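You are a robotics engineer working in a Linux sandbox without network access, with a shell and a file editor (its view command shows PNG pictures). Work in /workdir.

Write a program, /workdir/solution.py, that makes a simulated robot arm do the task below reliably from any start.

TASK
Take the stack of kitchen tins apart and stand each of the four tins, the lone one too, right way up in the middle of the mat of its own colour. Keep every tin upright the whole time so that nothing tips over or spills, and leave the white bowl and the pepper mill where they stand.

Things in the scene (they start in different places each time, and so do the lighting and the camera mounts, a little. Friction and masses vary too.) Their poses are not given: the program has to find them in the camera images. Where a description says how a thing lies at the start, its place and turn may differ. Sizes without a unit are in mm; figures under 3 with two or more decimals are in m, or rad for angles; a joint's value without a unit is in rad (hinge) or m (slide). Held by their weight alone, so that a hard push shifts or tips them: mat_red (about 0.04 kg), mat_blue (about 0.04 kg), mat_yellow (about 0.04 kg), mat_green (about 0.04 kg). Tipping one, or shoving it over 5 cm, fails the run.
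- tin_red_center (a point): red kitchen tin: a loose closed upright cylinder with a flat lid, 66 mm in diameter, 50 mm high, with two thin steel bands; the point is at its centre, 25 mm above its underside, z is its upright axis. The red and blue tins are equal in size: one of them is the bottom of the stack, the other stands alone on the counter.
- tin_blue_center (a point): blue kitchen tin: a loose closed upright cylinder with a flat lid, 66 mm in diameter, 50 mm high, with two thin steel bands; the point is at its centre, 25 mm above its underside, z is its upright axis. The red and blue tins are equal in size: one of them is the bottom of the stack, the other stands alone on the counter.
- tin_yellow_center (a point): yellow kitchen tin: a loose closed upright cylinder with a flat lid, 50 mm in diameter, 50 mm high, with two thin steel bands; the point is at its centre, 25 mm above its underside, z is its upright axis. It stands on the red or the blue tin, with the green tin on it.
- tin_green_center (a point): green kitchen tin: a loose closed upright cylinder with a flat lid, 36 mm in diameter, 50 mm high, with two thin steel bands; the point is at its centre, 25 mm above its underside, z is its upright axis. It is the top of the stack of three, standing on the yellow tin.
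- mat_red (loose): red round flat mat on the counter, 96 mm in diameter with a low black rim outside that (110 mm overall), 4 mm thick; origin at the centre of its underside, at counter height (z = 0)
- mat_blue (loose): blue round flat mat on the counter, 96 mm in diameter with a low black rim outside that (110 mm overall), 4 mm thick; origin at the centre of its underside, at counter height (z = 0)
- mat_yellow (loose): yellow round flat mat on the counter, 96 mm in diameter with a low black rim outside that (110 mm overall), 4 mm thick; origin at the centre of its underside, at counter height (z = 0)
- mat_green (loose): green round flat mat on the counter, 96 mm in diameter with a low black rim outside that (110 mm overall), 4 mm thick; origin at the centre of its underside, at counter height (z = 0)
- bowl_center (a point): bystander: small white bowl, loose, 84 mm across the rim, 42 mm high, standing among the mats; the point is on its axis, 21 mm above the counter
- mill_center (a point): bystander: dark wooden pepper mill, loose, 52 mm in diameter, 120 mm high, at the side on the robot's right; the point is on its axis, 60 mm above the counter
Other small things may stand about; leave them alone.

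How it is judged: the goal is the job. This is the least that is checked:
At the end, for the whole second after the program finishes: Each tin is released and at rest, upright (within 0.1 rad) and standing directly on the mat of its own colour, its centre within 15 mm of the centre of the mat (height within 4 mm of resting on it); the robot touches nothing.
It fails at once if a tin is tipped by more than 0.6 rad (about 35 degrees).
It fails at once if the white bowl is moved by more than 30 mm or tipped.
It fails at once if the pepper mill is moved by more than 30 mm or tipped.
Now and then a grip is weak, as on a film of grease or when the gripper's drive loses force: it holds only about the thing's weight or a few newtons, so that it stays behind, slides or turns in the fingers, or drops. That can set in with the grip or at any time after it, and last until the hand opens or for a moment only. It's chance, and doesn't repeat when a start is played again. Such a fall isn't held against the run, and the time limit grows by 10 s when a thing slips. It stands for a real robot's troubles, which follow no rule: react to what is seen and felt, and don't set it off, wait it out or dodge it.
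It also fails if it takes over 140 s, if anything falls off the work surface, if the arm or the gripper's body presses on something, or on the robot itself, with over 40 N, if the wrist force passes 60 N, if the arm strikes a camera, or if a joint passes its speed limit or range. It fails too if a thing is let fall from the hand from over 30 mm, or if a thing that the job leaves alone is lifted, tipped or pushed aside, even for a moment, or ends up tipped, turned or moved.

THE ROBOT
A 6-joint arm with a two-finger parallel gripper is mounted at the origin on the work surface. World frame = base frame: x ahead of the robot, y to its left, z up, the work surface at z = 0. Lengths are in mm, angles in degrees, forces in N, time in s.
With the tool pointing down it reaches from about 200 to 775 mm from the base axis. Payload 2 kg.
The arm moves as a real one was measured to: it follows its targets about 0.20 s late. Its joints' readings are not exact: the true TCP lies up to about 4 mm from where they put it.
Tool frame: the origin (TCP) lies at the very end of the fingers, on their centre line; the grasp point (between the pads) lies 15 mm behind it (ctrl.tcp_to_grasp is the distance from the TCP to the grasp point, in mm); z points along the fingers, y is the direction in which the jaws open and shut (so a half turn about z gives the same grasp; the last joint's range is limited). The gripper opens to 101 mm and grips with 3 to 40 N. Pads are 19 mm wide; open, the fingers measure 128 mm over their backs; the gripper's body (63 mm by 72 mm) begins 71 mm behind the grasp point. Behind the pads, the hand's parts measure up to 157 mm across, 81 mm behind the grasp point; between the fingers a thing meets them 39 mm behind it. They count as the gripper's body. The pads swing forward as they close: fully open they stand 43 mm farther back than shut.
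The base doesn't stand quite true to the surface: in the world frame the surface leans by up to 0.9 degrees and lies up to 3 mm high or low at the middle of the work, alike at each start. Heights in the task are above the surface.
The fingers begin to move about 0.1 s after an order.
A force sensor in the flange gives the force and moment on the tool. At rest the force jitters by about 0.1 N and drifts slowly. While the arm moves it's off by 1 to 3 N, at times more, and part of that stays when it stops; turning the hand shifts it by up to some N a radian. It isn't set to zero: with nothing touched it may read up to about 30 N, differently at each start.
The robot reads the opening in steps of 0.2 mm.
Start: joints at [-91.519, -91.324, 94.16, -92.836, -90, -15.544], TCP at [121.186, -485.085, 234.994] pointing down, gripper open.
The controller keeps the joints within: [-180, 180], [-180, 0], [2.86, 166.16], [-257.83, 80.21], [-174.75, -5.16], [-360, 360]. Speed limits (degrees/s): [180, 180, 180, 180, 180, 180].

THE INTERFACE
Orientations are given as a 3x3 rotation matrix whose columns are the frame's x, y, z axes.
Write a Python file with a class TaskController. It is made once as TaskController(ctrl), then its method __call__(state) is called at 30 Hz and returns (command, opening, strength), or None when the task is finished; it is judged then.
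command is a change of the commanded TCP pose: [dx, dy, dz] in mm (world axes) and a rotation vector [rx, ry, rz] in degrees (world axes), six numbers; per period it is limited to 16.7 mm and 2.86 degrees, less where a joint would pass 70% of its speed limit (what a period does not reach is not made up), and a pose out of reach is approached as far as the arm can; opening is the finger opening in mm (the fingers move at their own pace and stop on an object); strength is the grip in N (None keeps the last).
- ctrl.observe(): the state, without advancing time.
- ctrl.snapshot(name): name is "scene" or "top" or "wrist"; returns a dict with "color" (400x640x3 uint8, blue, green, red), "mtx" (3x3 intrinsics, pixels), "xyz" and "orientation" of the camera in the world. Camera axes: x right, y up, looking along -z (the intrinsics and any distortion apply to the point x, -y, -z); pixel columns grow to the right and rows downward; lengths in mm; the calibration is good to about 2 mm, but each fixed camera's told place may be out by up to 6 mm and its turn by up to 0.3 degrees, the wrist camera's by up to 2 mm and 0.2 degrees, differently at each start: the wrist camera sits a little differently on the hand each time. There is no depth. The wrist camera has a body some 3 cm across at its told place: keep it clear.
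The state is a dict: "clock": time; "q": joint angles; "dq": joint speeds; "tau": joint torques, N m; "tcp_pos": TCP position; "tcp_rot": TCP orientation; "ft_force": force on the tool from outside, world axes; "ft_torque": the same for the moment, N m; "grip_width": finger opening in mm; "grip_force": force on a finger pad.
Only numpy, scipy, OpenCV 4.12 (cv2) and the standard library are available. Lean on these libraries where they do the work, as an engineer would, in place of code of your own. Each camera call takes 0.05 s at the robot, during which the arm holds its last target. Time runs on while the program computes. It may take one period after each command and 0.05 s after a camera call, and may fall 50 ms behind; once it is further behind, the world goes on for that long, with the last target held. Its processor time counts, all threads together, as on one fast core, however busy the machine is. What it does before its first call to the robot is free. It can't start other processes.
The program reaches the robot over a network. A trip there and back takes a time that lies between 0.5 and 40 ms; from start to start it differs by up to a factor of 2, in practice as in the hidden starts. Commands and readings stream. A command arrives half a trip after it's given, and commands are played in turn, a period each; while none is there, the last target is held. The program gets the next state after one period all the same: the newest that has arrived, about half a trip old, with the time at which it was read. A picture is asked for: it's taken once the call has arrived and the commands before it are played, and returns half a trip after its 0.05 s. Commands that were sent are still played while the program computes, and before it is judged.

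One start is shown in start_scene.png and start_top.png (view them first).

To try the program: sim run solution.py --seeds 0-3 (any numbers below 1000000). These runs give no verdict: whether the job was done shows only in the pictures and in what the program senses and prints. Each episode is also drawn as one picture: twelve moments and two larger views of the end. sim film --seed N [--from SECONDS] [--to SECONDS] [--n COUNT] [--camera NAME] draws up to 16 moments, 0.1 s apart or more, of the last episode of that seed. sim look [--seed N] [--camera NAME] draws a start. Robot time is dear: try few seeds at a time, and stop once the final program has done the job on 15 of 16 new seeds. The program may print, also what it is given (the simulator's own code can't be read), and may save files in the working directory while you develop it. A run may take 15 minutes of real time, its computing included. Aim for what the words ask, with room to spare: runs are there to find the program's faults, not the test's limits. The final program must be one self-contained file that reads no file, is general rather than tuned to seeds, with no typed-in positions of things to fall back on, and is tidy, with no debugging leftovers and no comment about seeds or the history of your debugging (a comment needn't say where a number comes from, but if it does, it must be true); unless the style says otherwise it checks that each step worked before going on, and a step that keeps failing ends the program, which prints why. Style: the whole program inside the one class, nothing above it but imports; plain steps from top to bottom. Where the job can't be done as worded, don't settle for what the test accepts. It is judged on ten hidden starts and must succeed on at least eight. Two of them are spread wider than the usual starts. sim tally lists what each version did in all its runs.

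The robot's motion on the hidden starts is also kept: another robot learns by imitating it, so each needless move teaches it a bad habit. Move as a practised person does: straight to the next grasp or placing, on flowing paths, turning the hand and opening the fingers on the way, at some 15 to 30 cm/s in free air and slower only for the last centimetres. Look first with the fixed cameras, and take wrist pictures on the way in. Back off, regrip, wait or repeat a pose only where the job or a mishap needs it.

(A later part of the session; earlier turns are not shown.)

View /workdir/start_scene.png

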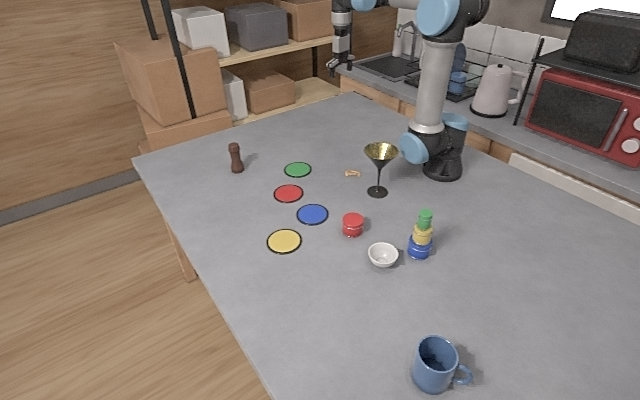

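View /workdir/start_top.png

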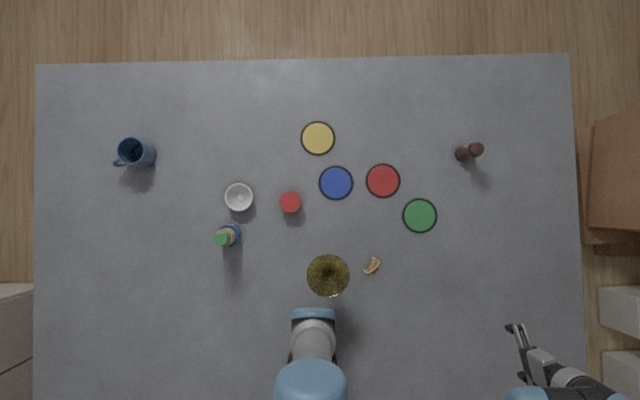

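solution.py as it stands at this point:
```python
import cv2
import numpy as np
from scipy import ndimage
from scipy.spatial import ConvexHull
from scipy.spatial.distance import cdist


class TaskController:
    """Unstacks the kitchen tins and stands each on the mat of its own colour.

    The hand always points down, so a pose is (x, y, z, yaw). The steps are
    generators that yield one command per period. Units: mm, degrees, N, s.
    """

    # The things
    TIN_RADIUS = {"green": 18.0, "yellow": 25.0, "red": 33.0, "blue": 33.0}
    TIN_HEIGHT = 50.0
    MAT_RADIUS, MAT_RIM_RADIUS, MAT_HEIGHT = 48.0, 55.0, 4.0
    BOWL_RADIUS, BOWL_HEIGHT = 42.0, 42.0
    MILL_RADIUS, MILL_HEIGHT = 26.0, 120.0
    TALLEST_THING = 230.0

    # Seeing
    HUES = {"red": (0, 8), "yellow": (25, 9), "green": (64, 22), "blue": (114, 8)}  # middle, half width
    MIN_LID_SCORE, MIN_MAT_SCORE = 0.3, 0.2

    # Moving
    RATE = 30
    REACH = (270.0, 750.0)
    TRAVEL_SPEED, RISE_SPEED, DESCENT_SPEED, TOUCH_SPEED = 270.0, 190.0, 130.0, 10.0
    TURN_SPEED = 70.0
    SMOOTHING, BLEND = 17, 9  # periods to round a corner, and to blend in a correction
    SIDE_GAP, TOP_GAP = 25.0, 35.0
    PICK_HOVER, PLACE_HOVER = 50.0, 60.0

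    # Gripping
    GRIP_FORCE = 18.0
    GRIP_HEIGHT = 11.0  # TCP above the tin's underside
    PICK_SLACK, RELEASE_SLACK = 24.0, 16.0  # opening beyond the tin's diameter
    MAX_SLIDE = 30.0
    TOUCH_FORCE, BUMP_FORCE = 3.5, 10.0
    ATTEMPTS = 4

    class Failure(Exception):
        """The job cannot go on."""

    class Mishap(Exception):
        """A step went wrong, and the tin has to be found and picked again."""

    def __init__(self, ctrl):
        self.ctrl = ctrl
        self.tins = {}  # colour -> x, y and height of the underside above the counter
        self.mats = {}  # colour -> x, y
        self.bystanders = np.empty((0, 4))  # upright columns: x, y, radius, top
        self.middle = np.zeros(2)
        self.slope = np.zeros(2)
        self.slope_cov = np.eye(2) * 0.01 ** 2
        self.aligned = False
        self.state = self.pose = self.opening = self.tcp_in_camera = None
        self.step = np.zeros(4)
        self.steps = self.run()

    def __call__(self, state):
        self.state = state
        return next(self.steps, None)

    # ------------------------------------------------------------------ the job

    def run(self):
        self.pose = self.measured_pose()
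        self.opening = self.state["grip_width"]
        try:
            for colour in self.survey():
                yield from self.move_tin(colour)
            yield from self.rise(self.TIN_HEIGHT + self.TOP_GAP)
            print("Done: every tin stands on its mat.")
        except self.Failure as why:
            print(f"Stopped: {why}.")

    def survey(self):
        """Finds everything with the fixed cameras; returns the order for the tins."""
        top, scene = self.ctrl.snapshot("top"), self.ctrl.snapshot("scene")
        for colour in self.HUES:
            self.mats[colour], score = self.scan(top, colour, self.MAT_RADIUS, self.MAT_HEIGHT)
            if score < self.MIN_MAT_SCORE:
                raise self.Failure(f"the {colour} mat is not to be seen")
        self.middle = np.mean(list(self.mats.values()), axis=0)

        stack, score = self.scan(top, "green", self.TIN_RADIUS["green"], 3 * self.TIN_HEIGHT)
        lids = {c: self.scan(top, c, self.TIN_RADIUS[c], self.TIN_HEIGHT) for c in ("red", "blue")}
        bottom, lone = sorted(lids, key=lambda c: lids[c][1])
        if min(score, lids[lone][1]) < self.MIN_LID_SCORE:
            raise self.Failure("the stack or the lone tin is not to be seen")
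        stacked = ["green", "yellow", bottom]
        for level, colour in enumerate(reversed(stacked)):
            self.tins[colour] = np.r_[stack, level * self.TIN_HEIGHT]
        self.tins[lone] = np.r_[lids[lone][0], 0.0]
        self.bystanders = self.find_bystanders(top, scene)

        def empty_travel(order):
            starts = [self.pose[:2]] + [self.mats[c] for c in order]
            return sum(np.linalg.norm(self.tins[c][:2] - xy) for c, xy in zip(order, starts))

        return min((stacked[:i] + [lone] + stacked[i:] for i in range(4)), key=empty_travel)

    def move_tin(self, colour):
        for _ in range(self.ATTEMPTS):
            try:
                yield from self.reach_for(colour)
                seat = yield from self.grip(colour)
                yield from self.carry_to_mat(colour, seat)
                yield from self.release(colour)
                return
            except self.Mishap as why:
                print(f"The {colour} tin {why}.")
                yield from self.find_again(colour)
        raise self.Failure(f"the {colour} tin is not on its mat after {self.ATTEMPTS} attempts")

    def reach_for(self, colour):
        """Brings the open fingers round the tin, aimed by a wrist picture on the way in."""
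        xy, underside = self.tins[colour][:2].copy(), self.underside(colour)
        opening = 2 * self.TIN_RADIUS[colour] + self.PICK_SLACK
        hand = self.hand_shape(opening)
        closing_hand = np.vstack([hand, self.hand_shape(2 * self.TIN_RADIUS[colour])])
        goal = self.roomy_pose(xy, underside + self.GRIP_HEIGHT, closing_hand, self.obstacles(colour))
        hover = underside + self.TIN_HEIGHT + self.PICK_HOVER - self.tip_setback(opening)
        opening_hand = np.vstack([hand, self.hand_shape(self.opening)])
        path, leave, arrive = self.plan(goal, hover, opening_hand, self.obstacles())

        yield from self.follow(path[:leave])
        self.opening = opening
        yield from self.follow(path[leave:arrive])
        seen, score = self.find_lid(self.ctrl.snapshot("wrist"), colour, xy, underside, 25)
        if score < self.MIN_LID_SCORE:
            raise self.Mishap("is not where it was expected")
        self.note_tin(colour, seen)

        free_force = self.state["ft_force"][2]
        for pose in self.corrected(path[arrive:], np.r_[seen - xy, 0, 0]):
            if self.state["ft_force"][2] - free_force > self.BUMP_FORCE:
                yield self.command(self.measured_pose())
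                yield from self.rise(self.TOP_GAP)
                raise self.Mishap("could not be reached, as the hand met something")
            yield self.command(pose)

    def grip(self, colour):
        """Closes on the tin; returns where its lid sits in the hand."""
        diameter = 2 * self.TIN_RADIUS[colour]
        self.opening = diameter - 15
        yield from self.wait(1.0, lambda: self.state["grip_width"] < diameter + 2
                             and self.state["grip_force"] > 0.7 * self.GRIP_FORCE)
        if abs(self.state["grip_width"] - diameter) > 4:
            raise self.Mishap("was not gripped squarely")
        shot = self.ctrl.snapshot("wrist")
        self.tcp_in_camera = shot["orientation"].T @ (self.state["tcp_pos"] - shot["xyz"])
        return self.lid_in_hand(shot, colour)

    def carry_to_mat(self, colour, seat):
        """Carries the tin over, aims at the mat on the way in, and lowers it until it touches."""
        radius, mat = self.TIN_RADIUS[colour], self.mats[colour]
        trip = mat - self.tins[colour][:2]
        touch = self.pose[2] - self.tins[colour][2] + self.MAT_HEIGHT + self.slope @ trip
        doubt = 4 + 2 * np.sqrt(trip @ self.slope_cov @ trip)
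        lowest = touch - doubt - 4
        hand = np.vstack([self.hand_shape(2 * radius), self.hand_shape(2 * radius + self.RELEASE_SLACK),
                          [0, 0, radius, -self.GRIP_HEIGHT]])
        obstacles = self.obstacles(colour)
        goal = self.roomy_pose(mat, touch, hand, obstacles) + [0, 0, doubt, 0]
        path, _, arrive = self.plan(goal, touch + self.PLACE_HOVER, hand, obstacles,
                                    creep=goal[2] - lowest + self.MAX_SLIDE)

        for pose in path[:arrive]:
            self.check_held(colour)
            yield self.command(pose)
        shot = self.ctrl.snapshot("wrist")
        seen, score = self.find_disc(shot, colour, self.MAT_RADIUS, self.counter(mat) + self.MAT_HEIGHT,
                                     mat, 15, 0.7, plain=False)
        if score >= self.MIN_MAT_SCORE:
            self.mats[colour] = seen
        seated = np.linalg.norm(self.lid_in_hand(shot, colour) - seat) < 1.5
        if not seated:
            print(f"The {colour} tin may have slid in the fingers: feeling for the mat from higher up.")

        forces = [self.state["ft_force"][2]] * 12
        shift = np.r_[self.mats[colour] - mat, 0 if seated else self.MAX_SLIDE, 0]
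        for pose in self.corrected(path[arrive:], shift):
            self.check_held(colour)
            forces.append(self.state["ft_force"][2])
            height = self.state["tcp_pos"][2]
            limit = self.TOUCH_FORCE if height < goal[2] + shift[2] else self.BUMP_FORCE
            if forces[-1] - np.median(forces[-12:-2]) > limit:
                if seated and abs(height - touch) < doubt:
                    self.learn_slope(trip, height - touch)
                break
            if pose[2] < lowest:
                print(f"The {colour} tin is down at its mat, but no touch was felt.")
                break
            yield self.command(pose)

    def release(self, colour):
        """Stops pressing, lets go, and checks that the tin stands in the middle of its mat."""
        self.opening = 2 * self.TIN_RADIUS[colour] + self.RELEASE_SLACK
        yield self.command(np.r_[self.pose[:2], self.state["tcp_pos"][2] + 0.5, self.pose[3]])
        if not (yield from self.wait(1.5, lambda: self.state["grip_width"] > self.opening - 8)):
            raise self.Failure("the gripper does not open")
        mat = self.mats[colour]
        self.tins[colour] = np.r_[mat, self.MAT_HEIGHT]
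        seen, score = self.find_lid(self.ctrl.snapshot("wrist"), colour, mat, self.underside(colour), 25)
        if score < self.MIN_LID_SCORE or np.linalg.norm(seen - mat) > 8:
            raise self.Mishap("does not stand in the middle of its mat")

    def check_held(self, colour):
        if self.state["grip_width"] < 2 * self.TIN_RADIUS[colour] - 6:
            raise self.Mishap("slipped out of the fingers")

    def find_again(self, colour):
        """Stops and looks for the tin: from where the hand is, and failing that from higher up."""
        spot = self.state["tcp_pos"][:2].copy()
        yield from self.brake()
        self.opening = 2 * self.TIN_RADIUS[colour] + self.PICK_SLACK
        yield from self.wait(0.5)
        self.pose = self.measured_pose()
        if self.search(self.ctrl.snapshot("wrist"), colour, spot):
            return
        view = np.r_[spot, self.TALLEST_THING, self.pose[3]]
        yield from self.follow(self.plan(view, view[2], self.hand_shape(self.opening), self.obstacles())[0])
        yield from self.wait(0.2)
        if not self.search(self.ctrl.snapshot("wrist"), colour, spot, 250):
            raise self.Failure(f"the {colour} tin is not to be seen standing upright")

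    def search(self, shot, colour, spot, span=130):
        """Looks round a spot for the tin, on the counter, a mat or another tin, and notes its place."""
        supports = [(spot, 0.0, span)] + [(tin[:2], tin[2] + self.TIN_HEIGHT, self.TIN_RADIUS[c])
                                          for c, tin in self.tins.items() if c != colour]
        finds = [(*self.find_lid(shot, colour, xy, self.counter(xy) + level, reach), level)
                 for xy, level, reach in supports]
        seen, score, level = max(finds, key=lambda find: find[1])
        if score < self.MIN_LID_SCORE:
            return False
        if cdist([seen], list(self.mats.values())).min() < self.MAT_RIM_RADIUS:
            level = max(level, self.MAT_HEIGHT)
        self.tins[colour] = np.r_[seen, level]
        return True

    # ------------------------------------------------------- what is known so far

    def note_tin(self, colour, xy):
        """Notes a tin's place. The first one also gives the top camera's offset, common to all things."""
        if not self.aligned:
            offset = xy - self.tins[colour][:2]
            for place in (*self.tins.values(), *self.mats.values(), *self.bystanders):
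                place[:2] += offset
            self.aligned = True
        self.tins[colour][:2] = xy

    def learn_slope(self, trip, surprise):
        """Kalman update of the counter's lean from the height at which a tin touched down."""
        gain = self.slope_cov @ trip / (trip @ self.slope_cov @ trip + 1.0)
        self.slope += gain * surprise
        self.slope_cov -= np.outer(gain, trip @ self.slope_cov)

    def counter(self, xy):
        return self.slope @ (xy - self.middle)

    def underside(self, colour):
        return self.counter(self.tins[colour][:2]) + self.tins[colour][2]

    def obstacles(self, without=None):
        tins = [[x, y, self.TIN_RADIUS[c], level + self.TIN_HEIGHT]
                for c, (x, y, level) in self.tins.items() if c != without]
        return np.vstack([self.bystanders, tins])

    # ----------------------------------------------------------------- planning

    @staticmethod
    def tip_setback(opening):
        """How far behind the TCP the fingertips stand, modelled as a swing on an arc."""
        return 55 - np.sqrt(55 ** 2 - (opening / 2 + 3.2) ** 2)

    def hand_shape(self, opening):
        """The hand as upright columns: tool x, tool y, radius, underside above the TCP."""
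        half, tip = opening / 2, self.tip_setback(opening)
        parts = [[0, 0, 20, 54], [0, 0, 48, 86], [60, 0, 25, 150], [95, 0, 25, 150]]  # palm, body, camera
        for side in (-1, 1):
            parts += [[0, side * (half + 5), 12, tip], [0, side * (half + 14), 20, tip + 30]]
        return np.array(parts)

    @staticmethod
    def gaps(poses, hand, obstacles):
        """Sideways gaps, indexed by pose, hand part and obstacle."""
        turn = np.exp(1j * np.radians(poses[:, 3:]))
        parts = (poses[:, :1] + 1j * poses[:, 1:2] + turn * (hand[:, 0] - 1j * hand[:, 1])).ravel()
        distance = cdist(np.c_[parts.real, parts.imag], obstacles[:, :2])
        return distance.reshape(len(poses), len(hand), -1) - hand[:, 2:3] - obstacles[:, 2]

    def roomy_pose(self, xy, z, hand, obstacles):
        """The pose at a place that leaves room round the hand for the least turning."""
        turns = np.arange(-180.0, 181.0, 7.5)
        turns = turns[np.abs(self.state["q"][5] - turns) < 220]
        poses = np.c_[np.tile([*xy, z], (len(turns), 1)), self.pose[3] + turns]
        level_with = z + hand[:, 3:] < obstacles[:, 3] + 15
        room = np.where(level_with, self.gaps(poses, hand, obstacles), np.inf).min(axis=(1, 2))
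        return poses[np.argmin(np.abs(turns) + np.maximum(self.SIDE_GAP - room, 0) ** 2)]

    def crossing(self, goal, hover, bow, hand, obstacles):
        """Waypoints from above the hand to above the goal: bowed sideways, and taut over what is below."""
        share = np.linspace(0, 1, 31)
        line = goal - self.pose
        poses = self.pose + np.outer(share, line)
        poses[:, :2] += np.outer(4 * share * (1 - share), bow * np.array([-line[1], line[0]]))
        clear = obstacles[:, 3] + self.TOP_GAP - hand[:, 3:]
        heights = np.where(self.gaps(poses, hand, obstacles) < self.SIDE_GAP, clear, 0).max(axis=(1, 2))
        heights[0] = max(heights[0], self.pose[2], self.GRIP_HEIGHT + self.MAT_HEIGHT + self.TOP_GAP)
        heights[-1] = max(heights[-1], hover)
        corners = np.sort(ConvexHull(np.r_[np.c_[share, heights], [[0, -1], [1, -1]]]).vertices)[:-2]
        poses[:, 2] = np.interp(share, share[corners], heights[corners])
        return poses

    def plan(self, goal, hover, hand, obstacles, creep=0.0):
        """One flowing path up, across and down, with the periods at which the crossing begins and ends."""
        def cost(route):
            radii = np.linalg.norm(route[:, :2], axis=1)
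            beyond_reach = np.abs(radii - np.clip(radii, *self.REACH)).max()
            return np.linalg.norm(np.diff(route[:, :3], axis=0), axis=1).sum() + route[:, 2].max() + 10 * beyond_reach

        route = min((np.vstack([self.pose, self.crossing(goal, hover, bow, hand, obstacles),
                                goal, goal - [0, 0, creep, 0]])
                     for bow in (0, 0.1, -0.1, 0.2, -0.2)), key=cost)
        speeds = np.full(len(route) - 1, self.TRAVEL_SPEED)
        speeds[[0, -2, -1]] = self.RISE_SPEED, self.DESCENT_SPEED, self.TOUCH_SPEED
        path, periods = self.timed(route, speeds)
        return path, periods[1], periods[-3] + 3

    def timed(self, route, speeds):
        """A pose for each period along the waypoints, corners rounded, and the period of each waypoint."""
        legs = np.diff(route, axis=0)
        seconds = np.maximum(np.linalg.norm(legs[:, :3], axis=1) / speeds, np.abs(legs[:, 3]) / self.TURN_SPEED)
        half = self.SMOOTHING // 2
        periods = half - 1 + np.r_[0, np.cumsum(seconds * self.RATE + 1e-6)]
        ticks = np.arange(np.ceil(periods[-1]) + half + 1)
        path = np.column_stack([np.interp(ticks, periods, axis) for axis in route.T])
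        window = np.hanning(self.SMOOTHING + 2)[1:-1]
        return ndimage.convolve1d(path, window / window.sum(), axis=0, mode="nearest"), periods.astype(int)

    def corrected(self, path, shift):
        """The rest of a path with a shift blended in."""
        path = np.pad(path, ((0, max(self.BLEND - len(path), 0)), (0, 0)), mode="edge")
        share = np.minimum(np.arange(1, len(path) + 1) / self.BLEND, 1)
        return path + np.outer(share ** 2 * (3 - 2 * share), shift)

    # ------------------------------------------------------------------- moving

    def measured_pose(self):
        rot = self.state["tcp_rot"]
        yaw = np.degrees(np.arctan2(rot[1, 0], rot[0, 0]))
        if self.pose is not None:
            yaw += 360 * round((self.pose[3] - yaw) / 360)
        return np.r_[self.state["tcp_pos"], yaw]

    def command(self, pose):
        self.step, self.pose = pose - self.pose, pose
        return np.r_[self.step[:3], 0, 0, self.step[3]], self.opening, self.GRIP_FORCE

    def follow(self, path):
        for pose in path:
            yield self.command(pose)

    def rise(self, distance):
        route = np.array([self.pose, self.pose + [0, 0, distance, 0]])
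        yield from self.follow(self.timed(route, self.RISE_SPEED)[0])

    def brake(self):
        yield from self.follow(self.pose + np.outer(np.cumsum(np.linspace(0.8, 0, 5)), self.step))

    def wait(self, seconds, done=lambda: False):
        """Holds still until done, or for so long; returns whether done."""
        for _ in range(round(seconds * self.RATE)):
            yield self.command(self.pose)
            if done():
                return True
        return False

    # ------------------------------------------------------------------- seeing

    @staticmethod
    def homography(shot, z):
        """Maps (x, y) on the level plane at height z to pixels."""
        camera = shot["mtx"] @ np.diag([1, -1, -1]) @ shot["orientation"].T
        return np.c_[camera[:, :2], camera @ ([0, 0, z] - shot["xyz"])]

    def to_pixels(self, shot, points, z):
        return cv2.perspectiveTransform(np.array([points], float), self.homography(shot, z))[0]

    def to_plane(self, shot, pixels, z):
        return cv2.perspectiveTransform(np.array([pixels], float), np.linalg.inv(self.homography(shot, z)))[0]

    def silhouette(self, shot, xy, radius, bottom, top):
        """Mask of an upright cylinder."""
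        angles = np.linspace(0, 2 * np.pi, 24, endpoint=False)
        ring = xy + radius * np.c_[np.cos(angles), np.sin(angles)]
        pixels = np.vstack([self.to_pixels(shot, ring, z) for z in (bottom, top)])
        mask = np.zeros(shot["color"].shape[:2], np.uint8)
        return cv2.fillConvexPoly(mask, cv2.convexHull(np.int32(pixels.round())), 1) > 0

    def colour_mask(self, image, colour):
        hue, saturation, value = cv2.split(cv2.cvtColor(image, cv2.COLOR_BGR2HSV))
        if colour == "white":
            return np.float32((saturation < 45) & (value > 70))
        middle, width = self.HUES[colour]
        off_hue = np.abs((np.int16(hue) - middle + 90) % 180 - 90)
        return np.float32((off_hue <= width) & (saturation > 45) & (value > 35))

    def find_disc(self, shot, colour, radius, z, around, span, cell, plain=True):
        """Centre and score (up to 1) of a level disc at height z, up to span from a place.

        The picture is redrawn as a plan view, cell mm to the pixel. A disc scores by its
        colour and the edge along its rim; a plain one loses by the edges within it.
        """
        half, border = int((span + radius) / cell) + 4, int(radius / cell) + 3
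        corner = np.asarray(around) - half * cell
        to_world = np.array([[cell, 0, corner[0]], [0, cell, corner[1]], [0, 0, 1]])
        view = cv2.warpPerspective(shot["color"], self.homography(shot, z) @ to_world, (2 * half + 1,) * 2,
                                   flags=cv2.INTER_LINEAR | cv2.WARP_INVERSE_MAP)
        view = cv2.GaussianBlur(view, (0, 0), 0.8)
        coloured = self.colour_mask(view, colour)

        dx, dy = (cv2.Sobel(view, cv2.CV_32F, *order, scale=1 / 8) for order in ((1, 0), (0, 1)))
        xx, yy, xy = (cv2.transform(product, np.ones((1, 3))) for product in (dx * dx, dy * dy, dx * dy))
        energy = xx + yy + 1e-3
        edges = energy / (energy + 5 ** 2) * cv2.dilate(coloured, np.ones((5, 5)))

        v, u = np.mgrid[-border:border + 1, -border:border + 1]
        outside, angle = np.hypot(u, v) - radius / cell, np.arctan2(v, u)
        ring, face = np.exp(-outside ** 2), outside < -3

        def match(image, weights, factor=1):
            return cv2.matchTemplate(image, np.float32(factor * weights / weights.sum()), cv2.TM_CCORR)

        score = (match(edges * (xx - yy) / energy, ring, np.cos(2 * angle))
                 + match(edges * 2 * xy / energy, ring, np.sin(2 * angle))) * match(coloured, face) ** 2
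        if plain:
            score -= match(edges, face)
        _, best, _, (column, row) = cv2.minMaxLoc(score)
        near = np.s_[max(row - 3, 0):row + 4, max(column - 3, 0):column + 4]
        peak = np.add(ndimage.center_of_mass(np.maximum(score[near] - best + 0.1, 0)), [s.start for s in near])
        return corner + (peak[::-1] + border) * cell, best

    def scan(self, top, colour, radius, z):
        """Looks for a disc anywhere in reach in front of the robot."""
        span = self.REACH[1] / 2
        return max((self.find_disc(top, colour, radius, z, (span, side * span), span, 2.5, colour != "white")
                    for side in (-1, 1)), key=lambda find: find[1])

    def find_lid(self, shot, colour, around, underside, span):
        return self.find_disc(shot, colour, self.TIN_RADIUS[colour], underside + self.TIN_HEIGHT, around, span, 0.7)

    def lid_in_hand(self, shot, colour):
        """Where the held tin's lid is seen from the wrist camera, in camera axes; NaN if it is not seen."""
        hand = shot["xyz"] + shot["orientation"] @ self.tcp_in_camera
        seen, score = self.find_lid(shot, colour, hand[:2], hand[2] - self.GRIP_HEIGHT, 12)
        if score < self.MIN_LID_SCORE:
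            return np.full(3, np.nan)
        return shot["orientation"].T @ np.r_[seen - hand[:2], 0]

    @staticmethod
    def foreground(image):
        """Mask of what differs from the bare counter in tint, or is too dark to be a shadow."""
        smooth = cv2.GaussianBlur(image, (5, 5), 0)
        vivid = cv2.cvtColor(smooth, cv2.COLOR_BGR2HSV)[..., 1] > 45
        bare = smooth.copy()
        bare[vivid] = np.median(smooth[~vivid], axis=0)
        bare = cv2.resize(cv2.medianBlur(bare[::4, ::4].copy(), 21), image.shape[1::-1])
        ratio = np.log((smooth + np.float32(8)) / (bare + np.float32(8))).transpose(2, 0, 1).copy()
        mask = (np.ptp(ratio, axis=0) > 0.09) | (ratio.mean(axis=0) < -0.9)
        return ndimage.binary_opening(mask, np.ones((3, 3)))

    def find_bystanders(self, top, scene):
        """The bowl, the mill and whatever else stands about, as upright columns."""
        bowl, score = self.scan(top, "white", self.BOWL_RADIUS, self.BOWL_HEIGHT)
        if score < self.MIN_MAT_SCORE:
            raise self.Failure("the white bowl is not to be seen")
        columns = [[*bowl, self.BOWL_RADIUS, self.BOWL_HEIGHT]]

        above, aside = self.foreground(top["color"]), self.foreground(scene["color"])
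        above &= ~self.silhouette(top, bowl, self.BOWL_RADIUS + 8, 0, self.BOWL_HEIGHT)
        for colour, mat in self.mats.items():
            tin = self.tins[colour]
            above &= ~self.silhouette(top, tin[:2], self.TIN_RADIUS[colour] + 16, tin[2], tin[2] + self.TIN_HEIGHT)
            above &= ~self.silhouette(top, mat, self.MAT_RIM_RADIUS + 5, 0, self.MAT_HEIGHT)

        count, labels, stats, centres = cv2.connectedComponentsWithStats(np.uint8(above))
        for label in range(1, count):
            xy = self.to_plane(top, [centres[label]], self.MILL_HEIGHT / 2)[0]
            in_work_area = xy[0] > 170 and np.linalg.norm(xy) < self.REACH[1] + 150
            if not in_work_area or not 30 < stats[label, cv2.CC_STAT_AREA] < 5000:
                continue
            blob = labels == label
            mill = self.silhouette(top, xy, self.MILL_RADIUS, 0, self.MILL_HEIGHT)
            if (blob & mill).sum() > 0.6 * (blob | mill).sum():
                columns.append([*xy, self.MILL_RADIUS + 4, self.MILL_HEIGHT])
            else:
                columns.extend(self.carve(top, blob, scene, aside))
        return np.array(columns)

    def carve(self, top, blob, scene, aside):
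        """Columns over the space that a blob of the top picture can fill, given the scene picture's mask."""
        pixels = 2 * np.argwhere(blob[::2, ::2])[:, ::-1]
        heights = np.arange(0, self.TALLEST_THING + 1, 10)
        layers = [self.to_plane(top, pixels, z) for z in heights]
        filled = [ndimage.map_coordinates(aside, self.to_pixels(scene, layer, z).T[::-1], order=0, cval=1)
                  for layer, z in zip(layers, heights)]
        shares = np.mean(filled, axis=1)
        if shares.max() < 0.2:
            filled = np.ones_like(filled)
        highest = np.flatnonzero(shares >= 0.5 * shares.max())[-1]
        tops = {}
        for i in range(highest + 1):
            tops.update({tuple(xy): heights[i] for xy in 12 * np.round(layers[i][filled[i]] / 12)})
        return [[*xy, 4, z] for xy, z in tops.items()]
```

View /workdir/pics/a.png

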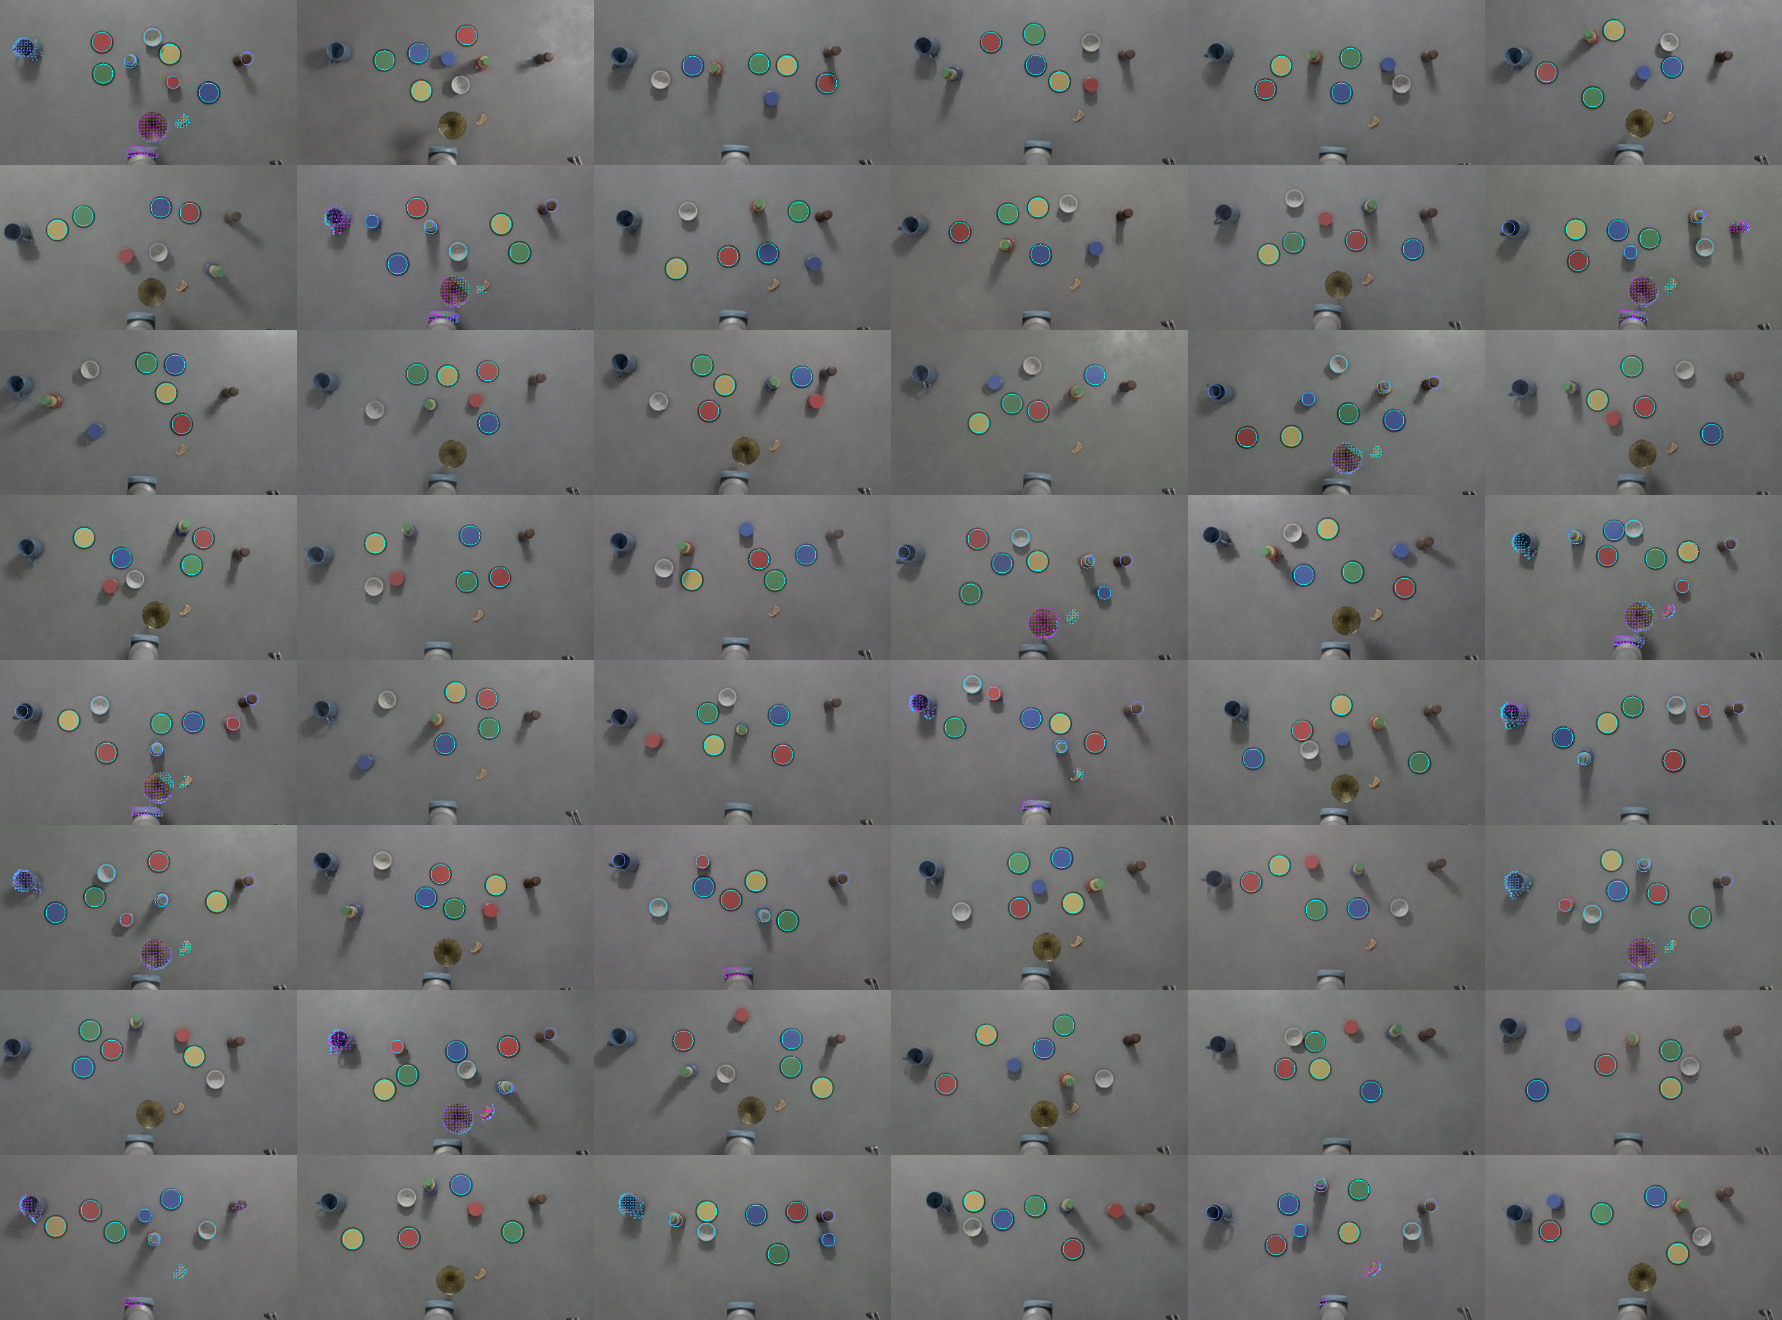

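```bash
cd /workdir; python3 - <<'E'
s=open('solution.py').read()
def rep(a,b):
    global s
    assert s.count(a)==1,(s.count(a),a); s=s.replace(a,b)
a=s.index('    def find_disc('); b=s.index('    def find_lid(')
s=s[:a]+'''    def plan_view(self, shot, z, around, span, cell):
        """The picture redrawn on the level plane at height z, centred on a place, cell mm to the pixel."""
        half = np.int32(np.broadcast_to(span, 2) / cell)
        x, y = around - half * cell
        to_picture = self.homography(shot, z) @ [[cell, 0, x], [0, cell, y], [0, 0, 1]]
        view = cv2.warpPerspective(shot["color"], to_picture, (2 * half + 1).tolist(),
                                   flags=cv2.INTER_LINEAR | cv2.WARP_INVERSE_MAP)
        return cv2.GaussianBlur(view, (0, 0), 1.0)

    @staticmethod
    def polar_grid(radius, cell):
        half = int(radius / cell)
        v, u = np.mgrid[-half:half + 1, -half:half + 1] * cell
        return np.hypot(u, v), np.arctan2(v, u)

    @staticmethod
    def mean_under(image, weights, factor=1):
        return cv2.matchTemplate(image, np.float32(factor * weights / weights.sum()), cv2.TM_CCORR)

    @staticmethod
    def peak(score, around, cell):
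        """Place and value of the maximum of a score map that is centred on a place."""
        _, best, _, (column, row) = cv2.minMaxLoc(score)
        near = np.s_[max(row - 3, 0):row + 4, max(column - 3, 0):column + 4]
        index = np.add(ndimage.center_of_mass(np.maximum(score[near] - best + 0.1, 0)), [s.start for s in near])
        return around + (index - np.array(score.shape) // 2)[::-1] * cell, best

    def find_patch(self, top, colour, radius, z, cell=2.5):
        """Centre and score (up to 1) of a round patch of colour at height z, anywhere in the work area."""
        around, span = self.WORK_AREA
        coloured = self.colour_mask(self.plan_view(top, z, around, span, cell), colour)
        distance, _ = self.polar_grid(radius + 16, cell)
        score = (self.mean_under(coloured, distance < radius)
                 - self.mean_under(coloured, np.abs(distance - radius - 10) < 6))
        return self.peak(score, around, cell)

    def find_disc(self, shot, colour, radius, z, around, span, cell=0.7, plain=False):
        """Centre and score (up to 1) of a level disc at height z, up to span from a place.

        A disc scores by its colour and the edge along its rim, so it is also found when partly
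        hidden or seen against its own colour. A plain disc loses by the edges within it.
        """
        view = self.plan_view(shot, z, around, span + radius + 3 * cell, cell)
        coloured = self.colour_mask(view, colour)
        dx, dy = (cv2.Sobel(view, cv2.CV_32F, *order, scale=1 / 8) for order in ((1, 0), (0, 1)))
        xx, yy, xy = (cv2.transform(product, np.ones((1, 3))) for product in (dx * dx, dy * dy, dx * dy))
        weight = cv2.dilate(coloured, np.ones((5, 5))) / (xx + yy + self.EDGE_CONTRAST ** 2)

        distance, angle = self.polar_grid(radius + 3 * cell, cell)
        ring, face = np.exp(-((distance - radius) / cell) ** 2), distance < radius - 4 * cell
        rim = (self.mean_under(weight * (xx - yy), ring, np.cos(2 * angle))
               + self.mean_under(weight * 2 * xy, ring, np.sin(2 * angle)))
        score = rim * self.mean_under(coloured, face) ** 2
        if plain:
            score -= 0.5 * self.mean_under(weight * (xx + yy), face)
        return self.peak(score, around, cell)

'''+s[b:]
rep('''        return self.find_disc(shot, colour, self.TIN_RADIUS[colour], underside + self.TIN_HEIGHT, around, span, 0.7)''',
'''        return self.find_disc(shot, colour, self.TIN_RADIUS[colour], underside + self.TIN_HEIGHT,
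                              around, span, plain=True)''')
rep('''self.counter(mat) + self.MAT_HEIGHT,
                                     mat, 15, 0.7, plain=False)
        if score >= self.MIN_MAT_SCORE''','''self.counter(mat) + self.MAT_HEIGHT, mat, 15)
        if score >= self.MIN_DISC_SCORE''')
rep('''    MIN_LID_SCORE, MIN_MAT_SCORE = 0.3, 0.2''','''    WORK_AREA = np.array([[475.0, 0.0], [375.0, 750.0]])  # middle and half size of what is searched
    EDGE_CONTRAST = 3.0  # grey levels per pixel at which an edge counts half
    MIN_PATCH_SCORE, MIN_DISC_SCORE = 0.5, 0.25''')
rep('"blue": (114, 8)','"blue": (113, 14)')
a=s.index('            self.mats[colour], score = self.scan'); b=s.index('        stacked = [')
s=s[:a]+'''            self.mats[colour], score = self.find_patch(top, colour, self.MAT_RADIUS, self.MAT_HEIGHT)
            if score < self.MIN_PATCH_SCORE:
                raise self.Failure(f"the {colour} mat is not to be seen")
        self.middle = np.mean(list(self.mats.values()), axis=0)

        stack, score = self.find_patch(top, "green", self.TIN_RADIUS["green"], 3 * self.TIN_HEIGHT)
        lids = {c: self.find_patch(top, c, self.TIN_RADIUS[c], self.TIN_HEIGHT) for c in ("red", "blue")}
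        foot = self.silhouette(scene, stack, self.TIN_RADIUS["red"], 0, self.TIN_HEIGHT)
        in_stack = {c: self.colour_mask(scene["color"], c)[foot].sum() / (foot.sum() + 1) for c in lids}
        bottom, lone = sorted(lids, key=lambda c: lids[c][1] - 0.5 * in_stack[c])
        if min(score, lids[lone][1]) < self.MIN_PATCH_SCORE:
            raise self.Failure("the stack or the lone tin is not to be seen")
'''+s[b:]
rep('''self.scan(top, "white", self.BOWL_RADIUS, self.BOWL_HEIGHT)
        if score < self.MIN_MAT_SCORE''','''self.find_disc(top, "white", self.BOWL_RADIUS, self.BOWL_HEIGHT, *self.WORK_AREA, cell=2.5)
        if score < self.MIN_DISC_SCORE''')
s=s.replace('MIN_LID_SCORE','MIN_DISC_SCORE')
rep('''        above, aside = self.foreground(top["color"]), self.foreground(scene["color"])
''','''        above = self.foreground(top["color"])
        aside = ndimage.binary_dilation(self.foreground(scene["color"]), iterations=2)
''')
rep('''            in_work_area = xy[0] > 170 and np.linalg.norm(xy) < self.REACH[1] + 150
            if not in_work_area or''','''            in_work_area = xy[0] > 200 and np.linalg.norm(xy) < self.REACH[1] + 150
            if not in_work_area or''')
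rep('''            if (blob & mill).sum() > 0.6 *''','''            if xy[1] < 0 and (blob & mill).sum() > 0.55 *''')
open('solution.py','w').write(s)
s=open('t3.py').read()
s=s.replace('def scan','def find_patch').replace('T.scan','T.find_patch')
open('t3.py','w').write(s)
E
OPENBLAS_NUM_THREADS=1 python3 t3.py
```

View /workdir/pics/a.png

```text
green moving [510.1 -21.5 204.8] tin [588.6  22.5] 0.0 [522.5  59.6] mat [499.5 182.2] 0.25 0.005
green moving [546.4  23.7 201.6] tin [561.8  51.4] 0.46 [561.8  51.4] mat [501.9 181.7] 0.86 0.002
green hover [564.3  45.8 200. ] tin [562.6  50.8] 0.54 [562.6  50.8] mat [502.5 181.4] 0.91 0.002
green at [564.4  45.9 112.2] tin [561.8  52.3] 0.42 [561.8  52.3] mat [502.3 180. ] 0.47 0.002
green closed [564.6  45.9 112.2] tin [561.7  52.2] 0.35 [561.7  52.2] mat [510.5 167.1] 0.12 0.002
green overmat [511.3 181.5  71. ] tin [508.8 187.5] 0.37 [508.8 187.5] mat [506.1 181.8] 0.58 0.002
green released [511.4 181.5  11.6] tin [511.2 186.7] 0.38 [511.2 186.7] mat [505.9 181.4] 0.57 0.002
green above [511.5 181.5 158.7] tin [511.  188.8] 0.46 [511.  188.8] mat [506.2 182.1] 0.96 0.002
yellow moving [557.9  62.8 160. ] tin [563.6  48. ] 0.87 [563.6  48. ] mat [ 591.3 -148.1] 0.0 0.004
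yellow moving [562.2  51.5 160. ] tin [563.3  48. ] 0.86 [563.3  48. ] mat [ 591.3 -148.1] 0.0 0.004
yellow hover [564.4  45.9 160. ] tin [563.1  48.1] 0.86 [563.1  48.1] mat [ 591.3 -148.1] 0.0 0.005
yellow at [564.4  45.9  62.2] tin [563.   47.7] 0.63 [563.   47.7] mat [ 591.3 -148.1] 0.0 0.005
yellow closed [564.6  45.9  62.2] tin [563.3  47.9] 0.57 [563.3  47.9] mat [ 591.3 -148.1] 0.0 0.005
yellow overmat [ 605.6 -133.8   70.9] tin [ 604.2 -131.9] 0.57 [ 604.2 -131.9] mat [ 600.3 -130.8] 0.63 0.004
yellow released [ 605.8 -133.9   16.4] tin [ 604.9 -130.5] 0.58 [ 604.9 -130.5] mat [ 600. -131.] 0.64 0.004
yellow above [ 605.9 -133.9  158.8] tin [ 605.9 -131.4] 0.73 [ 605.9 -131.4] mat [ 600.4 -130. ] 0.96 0.004
red moving [ 487.3 -141.3  160.1] tin [ 468.1 -140.9] 0.79 [ 468.1 -140.9] mat [653.8 201.2] 0.02 0.006
red moving [ 476.1 -142.   160. ] tin [ 468.  -140.6] 0.79 [ 468.  -140.6] mat [653.8 201.2] 0.07 0.005
red hover [ 470.5 -142.3  160. ] tin [ 467.9 -140.5] 0.8 [ 467.9 -140.5] mat [653.7 200.9] 0.1 0.005
red at [ 470.5 -142.3   12.3] tin [ 467.7 -141. ] 0.72 [ 467.7 -141. ] mat [649.2 173.2] 0.0 0.006
red closed [ 470.7 -142.4   12.2] tin [ 469.5 -141.4] 0.54 [ 469.5 -141.4] mat [649.2 173.2] 0.0 0.006
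red overmat [663.6 187.6  70.7] tin [662.8 188.2] 0.53 [662.8 188.2] mat [656.  190.3] 0.56 0.005
red released [663.9 187.6  13.2] tin [663.6 189.1] 0.67 [663.6 189.1] mat [655.8 190.1] 0.64 0.006
red above [664.  187.6 158.8] tin [663.8 190.6] 0.8 [663.8 190.6] mat [656.  191.7] 0.86 0.005
0 [0.86, 0.81, 0.99, 0.86, 0.92, 0.97, 0.65] ['red', 'green', 'yellow', 'blue'] 208 mill 1 0.12
1 [0.8, 0.81, 1.0, 0.9, 0.91, 0.41, 0.99] ['green', 'blue', 'yellow', 'red'] 264 mill 0 0.12
2 [0.94, 0.92, 1.0, 0.93, 0.83, 0.43, 0.99] ['blue', 'green', 'yellow', 'red'] 64 mill 1 0.11
3 [0.94, 0.94, 1.0, 0.96, 0.95, 0.98, 0.64] ['red', 'green', 'yellow', 'blue'] 143 mill 1 0.11
4 [0.97, 0.95, 1.0, 0.98, 0.82, 0.43, 0.98] ['blue', 'green', 'yellow', 'red'] 129 mill 1 0.11
5 [0.93, 0.88, 0.98, 0.89, 0.98, 0.43, 0.96] ['blue', 'green', 'yellow', 'red'] 240 mill 1 0.11
6 [0.89, 0.94, 1.0, 0.97, 0.99, 1.0, 0.68] ['green', 'yellow', 'red', 'blue'] 193 mill 1 0.11
7 [0.87, 0.84, 0.97, 0.92, 0.93, 0.42, 0.9] ['green', 'yellow', 'red', 'blue'] 294 mill 1 0.11
8 [0.91, 0.91, 0.98, 0.95, 0.94, 0.43, 0.93] ['blue', 'green', 'yellow', 'red'] 124 mill 1 0.11
9 [0.91, 0.85, 1.0, 1.0, 0.86, 0.43, 1.0] ['blue', 'green', 'yellow', 'red'] 90 mill 1 0.11
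10 [0.98, 0.99, 0.97, 0.98, 0.95, 1.0, 0.73] ['green', 'yellow', 'red', 'blue'] 224 mill 1 0.11
11 [0.97, 0.93, 1.0, 0.96, 0.97, 0.43, 1.0] ['green', 'yellow', 'blue', 'red'] 199 mill 1 0.11
12 [0.93, 0.9, 0.98, 0.92, 0.96, 0.42, 0.96] ['blue', 'green', 'yellow', 'red'] 176 mill 0 0.11
13 [0.95, 0.95, 1.0, 0.94, 0.9, 1.0, 0.58] ['green', 'yellow', 'blue', 'red'] 225 mill 0 0.11
14 [0.85, 0.85, 0.99, 0.93, 0.95, 0.81, 0.6] ['green', 'yellow', 'blue', 'red'] 220 mill 0 0.12
15 [0.93, 0.93, 0.98, 1.0, 0.86, 0.43, 1.0] ['green', 'yellow', 'blue', 'red'] 141 mill 0 0.11
16 [0.95, 0.93, 0.99, 0.9, 0.89, 0.43, 1.0] ['green', 'yellow', 'blue', 'red'] 185 mill 1 0.11
17 [0.91, 0.91, 1.0, 0.95, 0.95, 0.99, 0.61] ['red', 'green', 'yellow', 'blue'] 176 mill 1 0.11
18 [0.9, 0.93, 0.97, 0.93, 0.96, 0.98, 0.6] ['green', 'yellow', 'red', 'blue'] 201 mill 1 0.11
19 [0.93, 0.92, 1.0, 0.98, 0.85, 0.99, 0.6] ['red', 'green', 'yellow', 'blue'] 94 mill 1 0.11
20 [0.91, 0.88, 1.0, 0.97, 0.91, 0.43, 0.97] ['green', 'yellow', 'red', 'blue'] 178 mill 0 0.11
21 [0.93, 0.9, 0.97, 1.0, 0.88, 0.43, 0.95] ['blue', 'green', 'yellow', 'red'] 278 mill 1 0.12
22 [0.77, 0.83, 0.95, 0.85, 0.92, 0.44, 0.84] ['blue', 'green', 'yellow', 'red'] 198 mill 1 0.12
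23 [0.96, 0.92, 1.0, 0.95, 0.91, 1.0, 0.44] ['red', 'green', 'yellow', 'blue'] 172 mill 1 0.12
24 [0.95, 0.89, 1.0, 0.94, 0.96, 0.83, 0.49] ['red', 'green', 'yellow', 'blue'] 243 mill 1 0.12
25 [0.95, 0.94, 0.99, 0.99, 0.71, 0.43, 0.95] ['blue', 'green', 'yellow', 'red'] 114 mill 0 0.11
26 [0.95, 0.96, 1.0, 0.99, 0.91, 0.88, 0.61] ['green', 'red', 'yellow', 'blue'] 108 mill 0 0.11
27 [0.86, 0.92, 0.99, 0.93, 0.86, 0.9, 0.63] ['green', 'red', 'yellow', 'blue'] 107 mill 1 0.11
28 [0.93, 0.89, 0.99, 0.99, 0.81, 0.43, 1.0] ['green', 'yellow', 'red', 'blue'] 184 mill 1 0.11
29 [0.81, 0.88, 0.99, 0.95, 0.98, 0.84, 0.65] ['red', 'green', 'yellow', 'blue'] 125 mill 1 0.11
30 [0.86, 0.8, 0.97, 0.97, 0.89, 0.96, 0.62] ['green', 'red', 'yellow', 'blue'] 229 mill 1 0.12
31 [0.91, 0.93, 1.0, 0.93, 0.88, 0.96, 0.57] ['green', 'yellow', 'red', 'blue'] 212 mill 1 0.12
32 [0.86, 0.82, 0.98, 0.93, 0.96, 0.94, 0.64] ['green', 'yellow', 'blue', 'red'] 82 mill 1 0.11
33 [0.87, 0.8, 1.0, 0.84, 0.99, 0.42, 0.99] ['green', 'blue', 'yellow', 'red'] 171 mill 1 0.12
34 [0.94, 0.95, 0.97, 0.99, 0.82, 0.97, 0.77] ['green', 'yellow', 'red', 'blue'] 145 mill 0 0.12
35 [0.91, 0.89, 1.0, 0.92, 0.81, 0.97, 0.58] ['green', 'yellow', 'blue', 'red'] 212 mill 1 0.12
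36 [0.9, 0.91, 1.0, 0.9, 0.91, 0.97, 0.67] ['green', 'yellow', 'red', 'blue'] 212 mill 1 0.12
37 [0.77, 0.86, 0.99, 0.86, 1.0, 0.89, 0.47] ['green', 'yellow', 'red', 'blue'] 277 mill 1 0.11
38 [0.96, 0.9, 1.0, 0.94, 0.94, 0.98, 0.67] ['green', 'red', 'yellow', 'blue'] 224 mill 0 0.11
39 [0.96, 0.89, 0.99, 0.99, 0.86, 0.43, 1.0] ['green', 'yellow', 'blue', 'red'] 248 mill 1 0.12
40 [0.92, 0.94, 0.99, 1.0, 0.98, 0.96, 0.71] ['green', 'yellow', 'blue', 'red'] 58 mill 1 0.11
41 [0.89, 0.84, 1.0, 0.9, 0.61, 0.43, 0.95] ['green', 'yellow', 'red', 'blue'] 134 mill 0 0.11
42 [0.89, 0.87, 1.0, 0.95, 0.89, 0.42, 1.0] ['green', 'yellow', 'blue', 'red'] 138 mill 0 0.11
43 [0.84, 0.86, 0.93, 0.86, 0.96, 0.9, 0.55] ['green', 'red', 'yellow', 'blue'] 177 mill 1 0.11
44 [0.9, 0.9, 0.99, 0.96, 0.89, 0.43, 0.94] ['blue', 'green', 'yellow', 'red'] 81 mill 1 0.11
45 [0.84, 0.88, 0.97, 0.92, 0.98, 0.84, 0.56] ['red', 'green', 'yellow', 'blue'] 72 mill 1 0.11
46 [0.96, 0.95, 1.0, 0.9, 0.89, 0.44, 0.99] ['blue', 'green', 'yellow', 'red'] 142 mill 1 0.11
47 [0.88, 0.81, 0.99, 0.87, 0.97, 0.43, 0.92] ['green', 'blue', 'yellow', 'red'] 212 mill 1 0.11
```

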